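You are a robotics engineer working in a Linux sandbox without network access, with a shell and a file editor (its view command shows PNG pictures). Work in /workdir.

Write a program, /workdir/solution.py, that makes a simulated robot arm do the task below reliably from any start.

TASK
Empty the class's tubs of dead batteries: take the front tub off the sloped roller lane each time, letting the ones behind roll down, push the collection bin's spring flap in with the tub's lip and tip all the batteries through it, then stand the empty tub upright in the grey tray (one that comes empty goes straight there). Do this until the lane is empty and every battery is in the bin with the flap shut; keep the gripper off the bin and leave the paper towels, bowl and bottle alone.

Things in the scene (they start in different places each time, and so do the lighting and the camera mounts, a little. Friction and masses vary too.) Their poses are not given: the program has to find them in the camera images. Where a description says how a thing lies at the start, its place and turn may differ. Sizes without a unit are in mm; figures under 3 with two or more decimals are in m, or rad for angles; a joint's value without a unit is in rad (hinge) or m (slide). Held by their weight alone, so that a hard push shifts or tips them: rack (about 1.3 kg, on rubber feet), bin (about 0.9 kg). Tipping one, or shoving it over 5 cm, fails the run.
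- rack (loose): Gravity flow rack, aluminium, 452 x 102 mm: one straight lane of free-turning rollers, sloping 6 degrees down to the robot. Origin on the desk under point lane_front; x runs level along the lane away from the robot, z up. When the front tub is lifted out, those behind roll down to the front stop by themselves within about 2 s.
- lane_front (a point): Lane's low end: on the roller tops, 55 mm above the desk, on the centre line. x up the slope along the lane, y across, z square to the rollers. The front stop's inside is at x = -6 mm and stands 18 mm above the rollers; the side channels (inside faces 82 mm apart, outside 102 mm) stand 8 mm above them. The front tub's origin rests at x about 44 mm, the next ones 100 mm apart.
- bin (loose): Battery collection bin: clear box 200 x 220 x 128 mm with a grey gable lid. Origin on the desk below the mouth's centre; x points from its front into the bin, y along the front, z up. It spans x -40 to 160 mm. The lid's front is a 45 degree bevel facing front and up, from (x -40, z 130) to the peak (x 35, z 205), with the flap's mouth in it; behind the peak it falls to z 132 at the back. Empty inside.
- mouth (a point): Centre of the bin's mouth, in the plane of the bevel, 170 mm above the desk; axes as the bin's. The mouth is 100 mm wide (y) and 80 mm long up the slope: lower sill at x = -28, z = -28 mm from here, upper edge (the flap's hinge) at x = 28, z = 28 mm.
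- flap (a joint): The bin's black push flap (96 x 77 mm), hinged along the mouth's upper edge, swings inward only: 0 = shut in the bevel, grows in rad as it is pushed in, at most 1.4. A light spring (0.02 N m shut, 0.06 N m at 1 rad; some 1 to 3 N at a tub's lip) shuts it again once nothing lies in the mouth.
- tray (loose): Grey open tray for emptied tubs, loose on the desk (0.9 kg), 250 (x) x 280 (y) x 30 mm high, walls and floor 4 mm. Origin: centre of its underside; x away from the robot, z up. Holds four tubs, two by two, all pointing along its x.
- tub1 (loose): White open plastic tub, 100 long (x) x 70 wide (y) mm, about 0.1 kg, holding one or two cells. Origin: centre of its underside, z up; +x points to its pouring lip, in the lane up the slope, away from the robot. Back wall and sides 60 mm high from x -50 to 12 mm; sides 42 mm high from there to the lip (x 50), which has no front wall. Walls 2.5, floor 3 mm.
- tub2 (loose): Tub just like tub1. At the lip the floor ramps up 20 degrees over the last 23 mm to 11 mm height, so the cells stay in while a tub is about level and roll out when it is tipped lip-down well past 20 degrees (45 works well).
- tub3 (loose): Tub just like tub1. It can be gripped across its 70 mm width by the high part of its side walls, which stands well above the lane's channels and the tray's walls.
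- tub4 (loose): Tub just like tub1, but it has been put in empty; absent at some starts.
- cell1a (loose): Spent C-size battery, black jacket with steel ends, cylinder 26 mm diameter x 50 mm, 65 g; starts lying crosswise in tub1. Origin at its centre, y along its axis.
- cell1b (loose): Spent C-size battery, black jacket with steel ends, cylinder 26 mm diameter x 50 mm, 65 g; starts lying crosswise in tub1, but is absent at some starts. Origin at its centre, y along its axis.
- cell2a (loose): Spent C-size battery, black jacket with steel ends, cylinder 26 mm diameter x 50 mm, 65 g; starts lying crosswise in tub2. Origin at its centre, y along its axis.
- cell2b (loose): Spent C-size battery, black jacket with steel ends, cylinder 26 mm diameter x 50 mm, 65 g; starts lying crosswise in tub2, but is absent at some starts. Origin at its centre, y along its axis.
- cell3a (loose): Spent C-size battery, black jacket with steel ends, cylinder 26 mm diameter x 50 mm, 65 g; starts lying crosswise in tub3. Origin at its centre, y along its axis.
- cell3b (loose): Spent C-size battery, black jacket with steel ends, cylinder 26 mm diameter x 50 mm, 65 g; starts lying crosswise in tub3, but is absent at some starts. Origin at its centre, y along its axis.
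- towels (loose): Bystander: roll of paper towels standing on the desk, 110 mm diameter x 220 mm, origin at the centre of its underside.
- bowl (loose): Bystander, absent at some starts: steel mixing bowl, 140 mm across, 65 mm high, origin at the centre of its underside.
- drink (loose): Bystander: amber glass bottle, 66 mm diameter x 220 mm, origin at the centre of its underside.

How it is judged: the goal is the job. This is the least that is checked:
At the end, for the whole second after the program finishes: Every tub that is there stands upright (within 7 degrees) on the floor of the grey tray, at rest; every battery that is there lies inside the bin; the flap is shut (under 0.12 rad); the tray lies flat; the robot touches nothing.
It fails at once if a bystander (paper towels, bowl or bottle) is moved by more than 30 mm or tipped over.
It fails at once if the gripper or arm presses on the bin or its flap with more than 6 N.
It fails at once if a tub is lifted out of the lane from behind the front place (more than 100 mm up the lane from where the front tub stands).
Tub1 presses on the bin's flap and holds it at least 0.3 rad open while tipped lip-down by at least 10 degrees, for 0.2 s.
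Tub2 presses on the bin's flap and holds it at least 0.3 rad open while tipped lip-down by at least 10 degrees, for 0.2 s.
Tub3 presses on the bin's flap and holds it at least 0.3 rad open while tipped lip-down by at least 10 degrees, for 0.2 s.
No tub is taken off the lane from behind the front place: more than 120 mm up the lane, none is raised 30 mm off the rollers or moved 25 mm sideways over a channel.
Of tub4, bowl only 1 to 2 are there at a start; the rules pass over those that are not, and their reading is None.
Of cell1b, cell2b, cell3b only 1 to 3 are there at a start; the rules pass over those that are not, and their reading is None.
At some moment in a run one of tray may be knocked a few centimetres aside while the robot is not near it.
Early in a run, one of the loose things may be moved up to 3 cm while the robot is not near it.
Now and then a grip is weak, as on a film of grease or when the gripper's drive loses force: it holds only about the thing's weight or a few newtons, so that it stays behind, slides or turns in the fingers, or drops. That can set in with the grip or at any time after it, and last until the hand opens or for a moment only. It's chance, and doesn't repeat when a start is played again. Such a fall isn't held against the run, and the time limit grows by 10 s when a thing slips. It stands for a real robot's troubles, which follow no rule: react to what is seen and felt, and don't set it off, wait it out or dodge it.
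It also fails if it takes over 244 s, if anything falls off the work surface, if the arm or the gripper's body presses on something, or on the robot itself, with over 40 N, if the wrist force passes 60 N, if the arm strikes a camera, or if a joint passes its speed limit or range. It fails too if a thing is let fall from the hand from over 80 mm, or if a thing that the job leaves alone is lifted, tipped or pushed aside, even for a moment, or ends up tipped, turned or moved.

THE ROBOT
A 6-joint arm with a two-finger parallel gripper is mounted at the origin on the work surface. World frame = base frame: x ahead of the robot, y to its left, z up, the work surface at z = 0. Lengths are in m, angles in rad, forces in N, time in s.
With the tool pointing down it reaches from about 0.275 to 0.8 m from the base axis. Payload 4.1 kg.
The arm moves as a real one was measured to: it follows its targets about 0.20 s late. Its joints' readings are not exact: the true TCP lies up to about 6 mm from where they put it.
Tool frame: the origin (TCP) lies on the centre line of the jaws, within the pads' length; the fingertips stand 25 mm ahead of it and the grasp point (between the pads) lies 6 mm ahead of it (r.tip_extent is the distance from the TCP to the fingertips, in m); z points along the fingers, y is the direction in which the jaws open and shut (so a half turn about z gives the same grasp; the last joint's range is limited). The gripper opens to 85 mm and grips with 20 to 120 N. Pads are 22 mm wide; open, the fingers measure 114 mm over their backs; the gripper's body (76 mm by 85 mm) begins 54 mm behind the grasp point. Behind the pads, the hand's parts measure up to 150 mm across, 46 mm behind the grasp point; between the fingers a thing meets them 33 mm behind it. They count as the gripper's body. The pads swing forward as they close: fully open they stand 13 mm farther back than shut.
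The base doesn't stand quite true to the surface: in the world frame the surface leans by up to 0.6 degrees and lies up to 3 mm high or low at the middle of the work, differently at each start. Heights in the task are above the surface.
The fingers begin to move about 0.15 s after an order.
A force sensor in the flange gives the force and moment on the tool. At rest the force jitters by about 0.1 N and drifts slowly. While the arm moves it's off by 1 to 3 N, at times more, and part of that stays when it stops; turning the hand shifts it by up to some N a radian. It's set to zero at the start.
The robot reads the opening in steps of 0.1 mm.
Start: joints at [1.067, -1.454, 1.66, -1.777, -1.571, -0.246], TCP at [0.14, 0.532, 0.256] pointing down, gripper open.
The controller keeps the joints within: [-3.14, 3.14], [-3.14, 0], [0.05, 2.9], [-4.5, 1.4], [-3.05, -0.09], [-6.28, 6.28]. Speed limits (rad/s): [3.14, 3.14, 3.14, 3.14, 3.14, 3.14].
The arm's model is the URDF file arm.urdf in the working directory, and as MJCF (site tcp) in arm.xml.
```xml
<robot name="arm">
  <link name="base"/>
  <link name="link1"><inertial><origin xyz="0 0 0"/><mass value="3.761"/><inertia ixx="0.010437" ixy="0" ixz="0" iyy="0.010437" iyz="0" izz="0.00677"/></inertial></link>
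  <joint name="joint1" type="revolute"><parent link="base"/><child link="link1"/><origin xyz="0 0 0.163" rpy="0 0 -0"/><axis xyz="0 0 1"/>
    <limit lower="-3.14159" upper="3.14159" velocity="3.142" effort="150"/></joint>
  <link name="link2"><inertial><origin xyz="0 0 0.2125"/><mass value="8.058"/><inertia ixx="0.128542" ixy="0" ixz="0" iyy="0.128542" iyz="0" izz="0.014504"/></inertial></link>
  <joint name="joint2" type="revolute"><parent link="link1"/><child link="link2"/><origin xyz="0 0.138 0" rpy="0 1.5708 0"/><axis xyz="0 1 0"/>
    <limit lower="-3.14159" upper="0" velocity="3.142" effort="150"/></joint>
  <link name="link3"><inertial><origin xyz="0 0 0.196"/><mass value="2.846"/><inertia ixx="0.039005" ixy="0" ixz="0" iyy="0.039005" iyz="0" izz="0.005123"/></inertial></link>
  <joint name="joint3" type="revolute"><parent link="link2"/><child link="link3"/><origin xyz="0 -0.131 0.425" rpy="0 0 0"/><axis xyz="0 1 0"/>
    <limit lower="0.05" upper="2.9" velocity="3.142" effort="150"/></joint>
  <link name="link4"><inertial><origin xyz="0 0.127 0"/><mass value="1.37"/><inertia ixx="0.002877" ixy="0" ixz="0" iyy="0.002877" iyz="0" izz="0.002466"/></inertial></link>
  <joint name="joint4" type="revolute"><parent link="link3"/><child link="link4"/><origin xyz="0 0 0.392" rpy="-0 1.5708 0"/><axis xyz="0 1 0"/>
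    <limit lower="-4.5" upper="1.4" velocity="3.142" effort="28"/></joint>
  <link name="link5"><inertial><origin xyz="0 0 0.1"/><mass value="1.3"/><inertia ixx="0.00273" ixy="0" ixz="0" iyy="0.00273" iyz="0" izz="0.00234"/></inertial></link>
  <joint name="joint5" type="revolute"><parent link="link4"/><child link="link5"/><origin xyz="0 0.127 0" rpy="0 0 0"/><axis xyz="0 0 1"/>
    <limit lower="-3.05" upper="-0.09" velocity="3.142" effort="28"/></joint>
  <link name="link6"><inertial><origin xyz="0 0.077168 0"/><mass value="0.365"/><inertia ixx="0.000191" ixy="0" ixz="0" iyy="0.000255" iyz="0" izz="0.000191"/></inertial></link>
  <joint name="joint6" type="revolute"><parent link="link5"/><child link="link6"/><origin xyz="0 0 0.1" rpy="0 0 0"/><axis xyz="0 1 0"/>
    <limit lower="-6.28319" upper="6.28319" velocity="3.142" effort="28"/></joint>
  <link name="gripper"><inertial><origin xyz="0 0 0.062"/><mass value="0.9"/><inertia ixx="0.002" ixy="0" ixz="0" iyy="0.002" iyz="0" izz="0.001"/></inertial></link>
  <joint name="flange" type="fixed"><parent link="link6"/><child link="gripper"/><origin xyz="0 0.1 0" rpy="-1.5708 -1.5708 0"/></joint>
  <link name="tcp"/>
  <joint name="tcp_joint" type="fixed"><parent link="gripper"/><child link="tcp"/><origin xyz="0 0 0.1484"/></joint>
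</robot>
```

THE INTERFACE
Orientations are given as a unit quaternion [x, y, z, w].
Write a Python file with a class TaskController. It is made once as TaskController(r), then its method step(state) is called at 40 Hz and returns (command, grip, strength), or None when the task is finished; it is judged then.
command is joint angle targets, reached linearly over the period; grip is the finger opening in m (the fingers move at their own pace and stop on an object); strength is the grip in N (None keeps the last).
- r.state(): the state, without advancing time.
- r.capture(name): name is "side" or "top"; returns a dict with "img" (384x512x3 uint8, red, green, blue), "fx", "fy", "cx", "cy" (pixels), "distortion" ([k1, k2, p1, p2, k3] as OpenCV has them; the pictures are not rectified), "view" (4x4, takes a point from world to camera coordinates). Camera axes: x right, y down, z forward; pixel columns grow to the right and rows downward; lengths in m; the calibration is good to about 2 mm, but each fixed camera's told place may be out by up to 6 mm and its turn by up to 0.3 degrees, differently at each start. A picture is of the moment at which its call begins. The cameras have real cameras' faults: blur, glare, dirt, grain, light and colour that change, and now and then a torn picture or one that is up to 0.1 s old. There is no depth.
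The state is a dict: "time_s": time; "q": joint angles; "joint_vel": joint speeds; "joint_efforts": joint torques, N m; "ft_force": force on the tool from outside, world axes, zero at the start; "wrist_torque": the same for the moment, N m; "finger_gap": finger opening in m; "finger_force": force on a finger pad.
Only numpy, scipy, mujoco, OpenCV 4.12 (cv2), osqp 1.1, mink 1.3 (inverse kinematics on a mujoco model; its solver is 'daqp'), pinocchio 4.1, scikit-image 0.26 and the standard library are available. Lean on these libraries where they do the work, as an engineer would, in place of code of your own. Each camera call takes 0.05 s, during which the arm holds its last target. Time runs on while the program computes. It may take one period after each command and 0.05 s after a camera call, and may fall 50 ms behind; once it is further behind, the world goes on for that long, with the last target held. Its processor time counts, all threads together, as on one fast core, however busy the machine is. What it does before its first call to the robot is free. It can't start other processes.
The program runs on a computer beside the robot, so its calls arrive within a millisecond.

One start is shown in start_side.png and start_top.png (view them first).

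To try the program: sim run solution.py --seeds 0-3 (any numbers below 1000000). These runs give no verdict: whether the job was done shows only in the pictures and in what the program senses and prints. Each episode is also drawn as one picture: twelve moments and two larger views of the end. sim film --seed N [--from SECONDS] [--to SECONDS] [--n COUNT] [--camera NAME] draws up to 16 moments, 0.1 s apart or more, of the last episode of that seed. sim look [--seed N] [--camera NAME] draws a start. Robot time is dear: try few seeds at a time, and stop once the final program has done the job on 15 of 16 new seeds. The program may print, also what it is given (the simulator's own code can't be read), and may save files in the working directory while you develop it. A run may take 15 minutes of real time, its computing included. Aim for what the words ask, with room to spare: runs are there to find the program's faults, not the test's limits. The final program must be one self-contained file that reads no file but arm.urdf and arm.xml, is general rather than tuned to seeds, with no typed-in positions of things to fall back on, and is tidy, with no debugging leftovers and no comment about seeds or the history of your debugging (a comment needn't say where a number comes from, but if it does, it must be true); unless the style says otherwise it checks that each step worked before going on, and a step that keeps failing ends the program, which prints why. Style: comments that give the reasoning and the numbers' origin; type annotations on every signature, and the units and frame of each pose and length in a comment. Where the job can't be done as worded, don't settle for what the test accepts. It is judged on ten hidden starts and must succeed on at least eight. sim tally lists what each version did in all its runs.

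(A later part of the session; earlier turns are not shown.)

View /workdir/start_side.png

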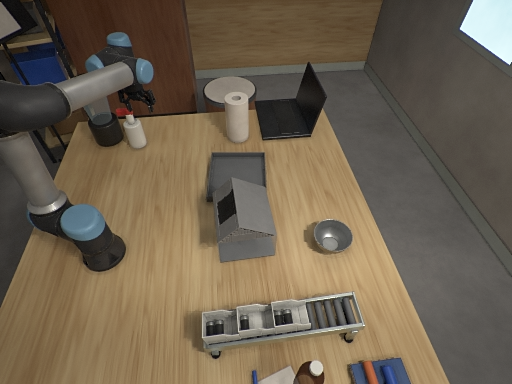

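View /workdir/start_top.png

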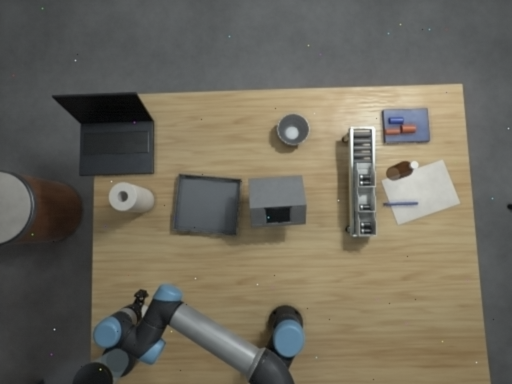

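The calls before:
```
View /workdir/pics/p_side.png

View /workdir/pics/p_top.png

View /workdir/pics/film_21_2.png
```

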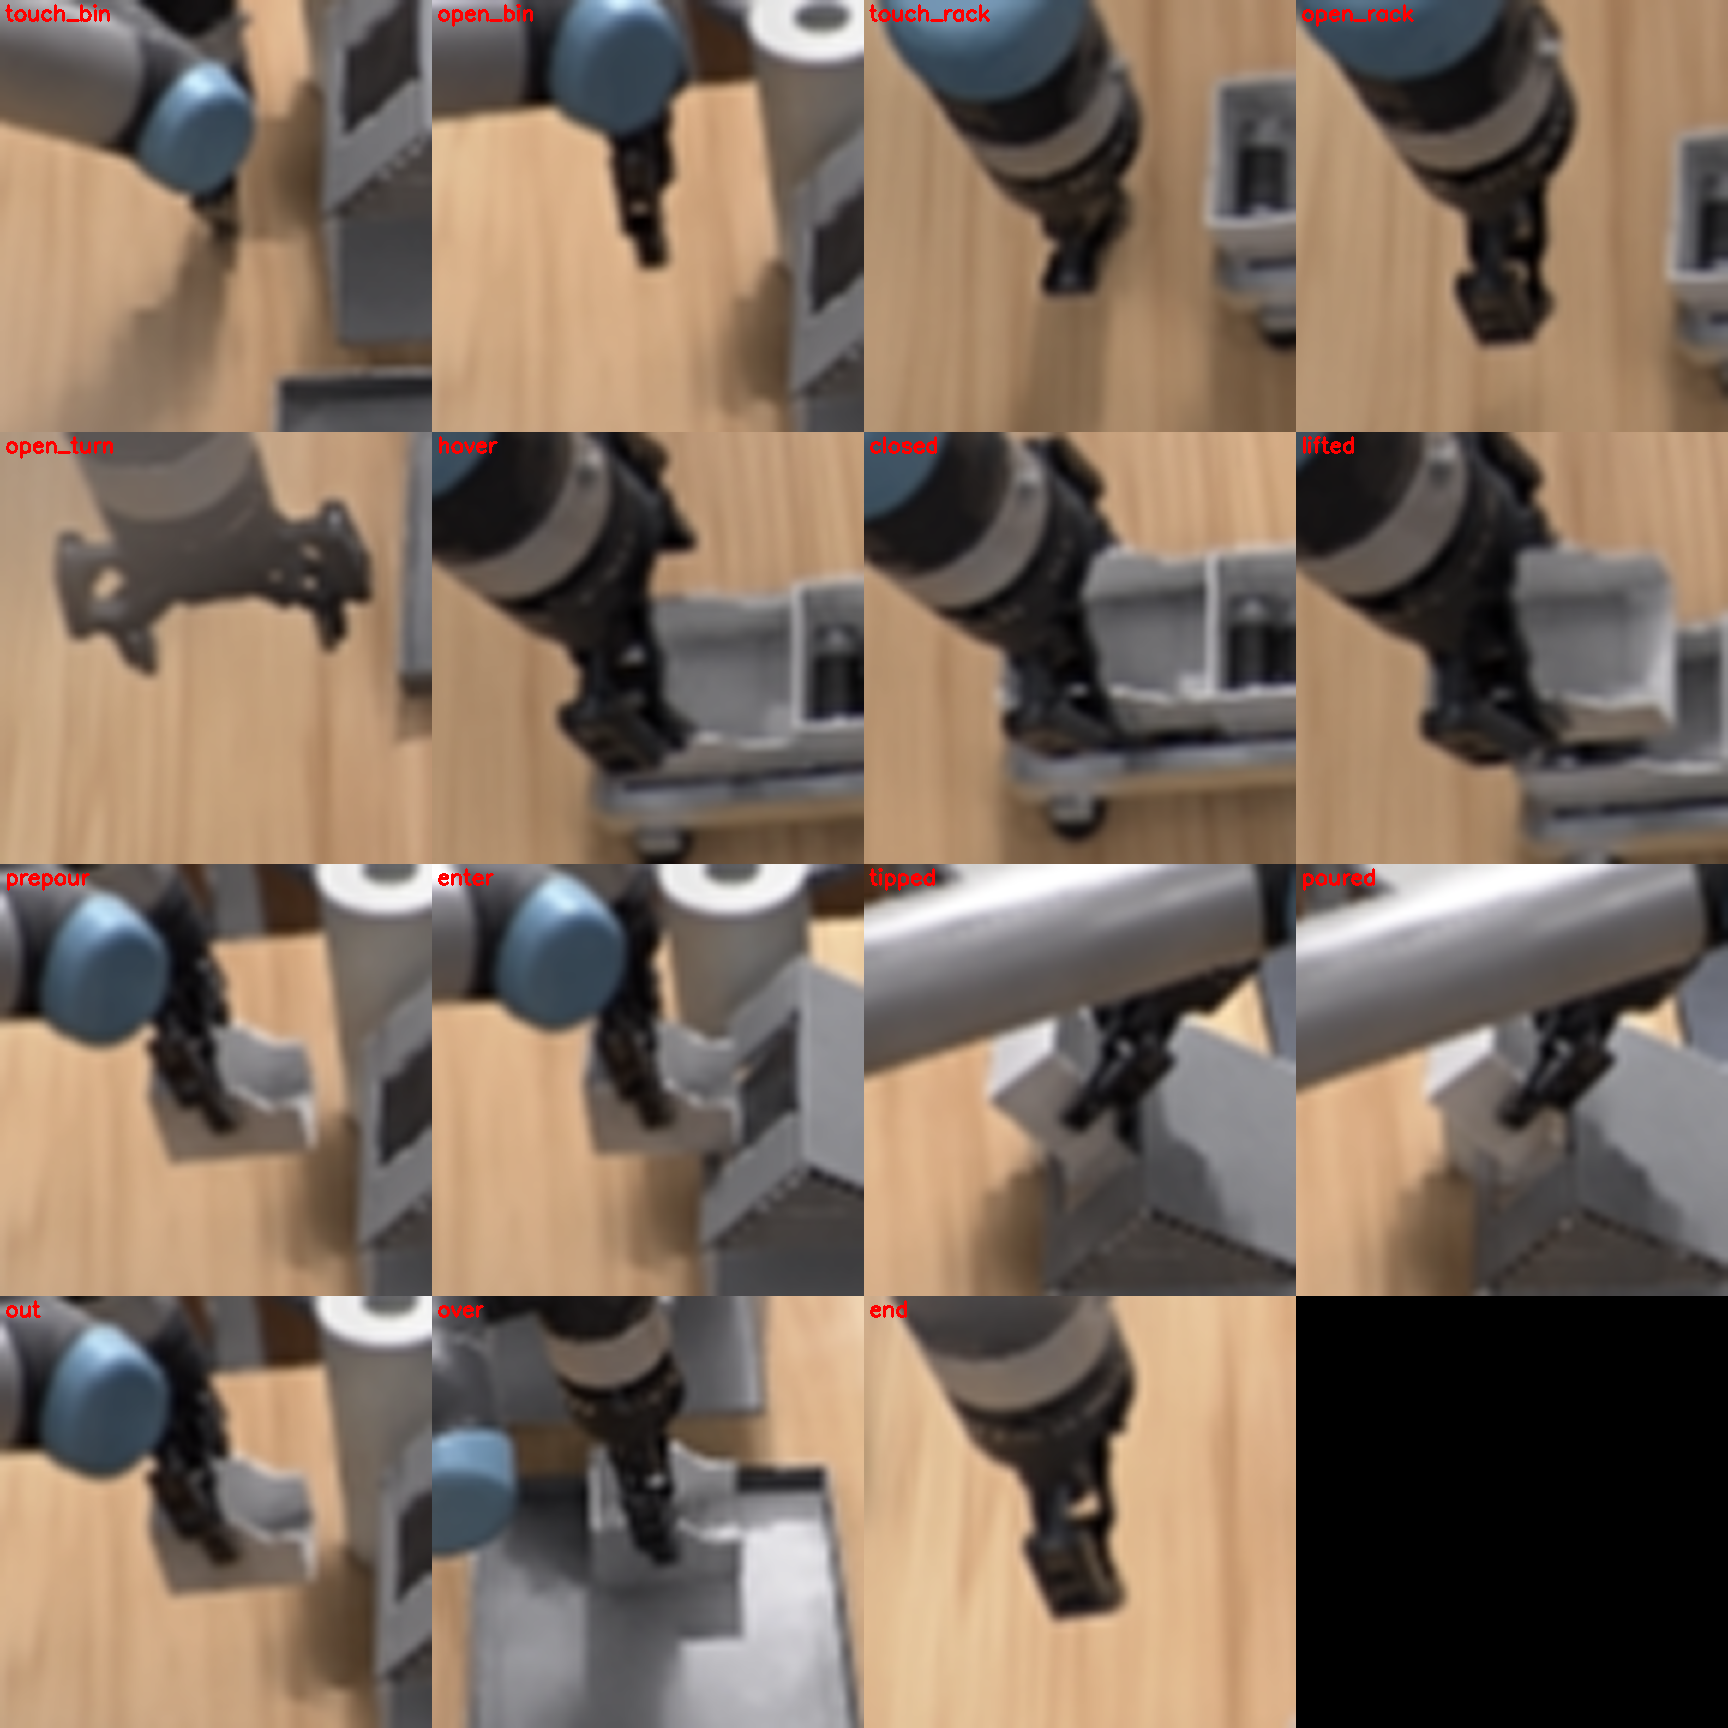

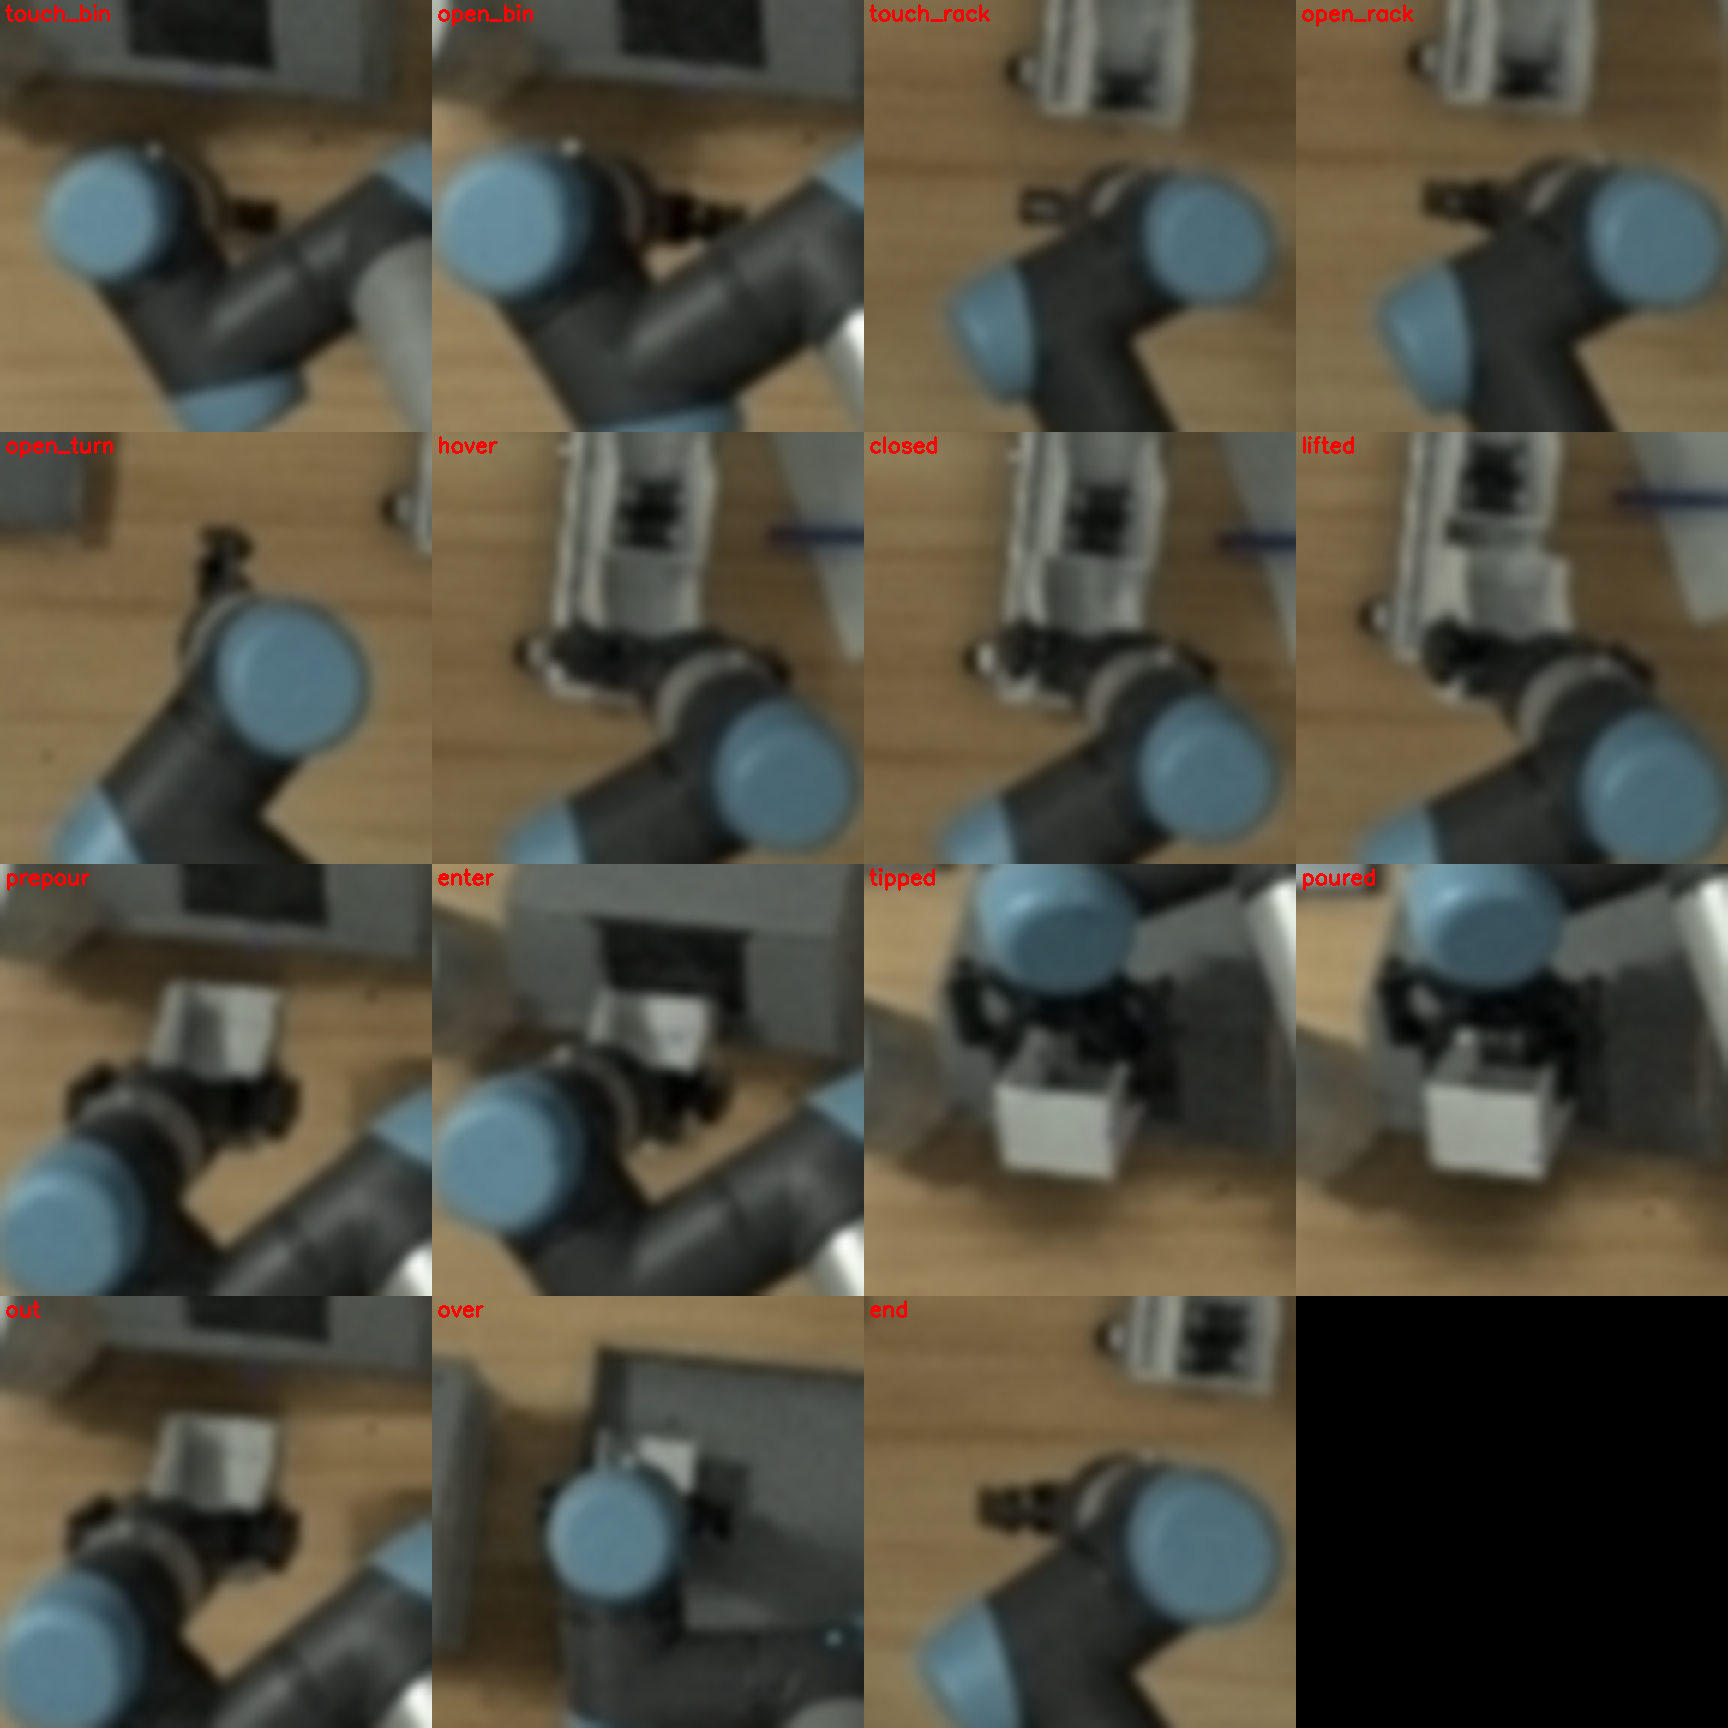

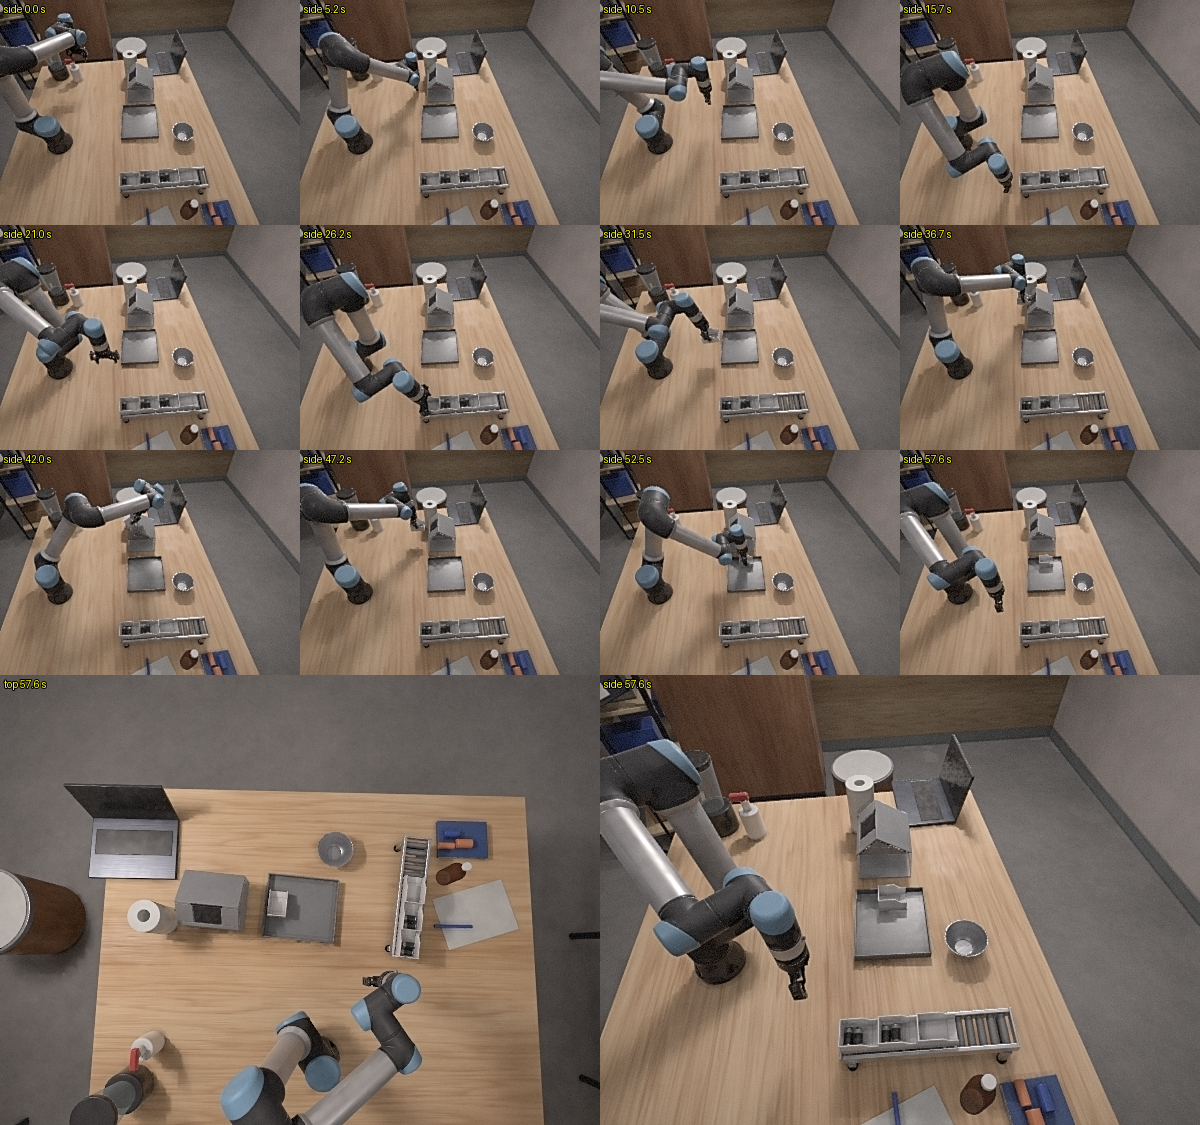

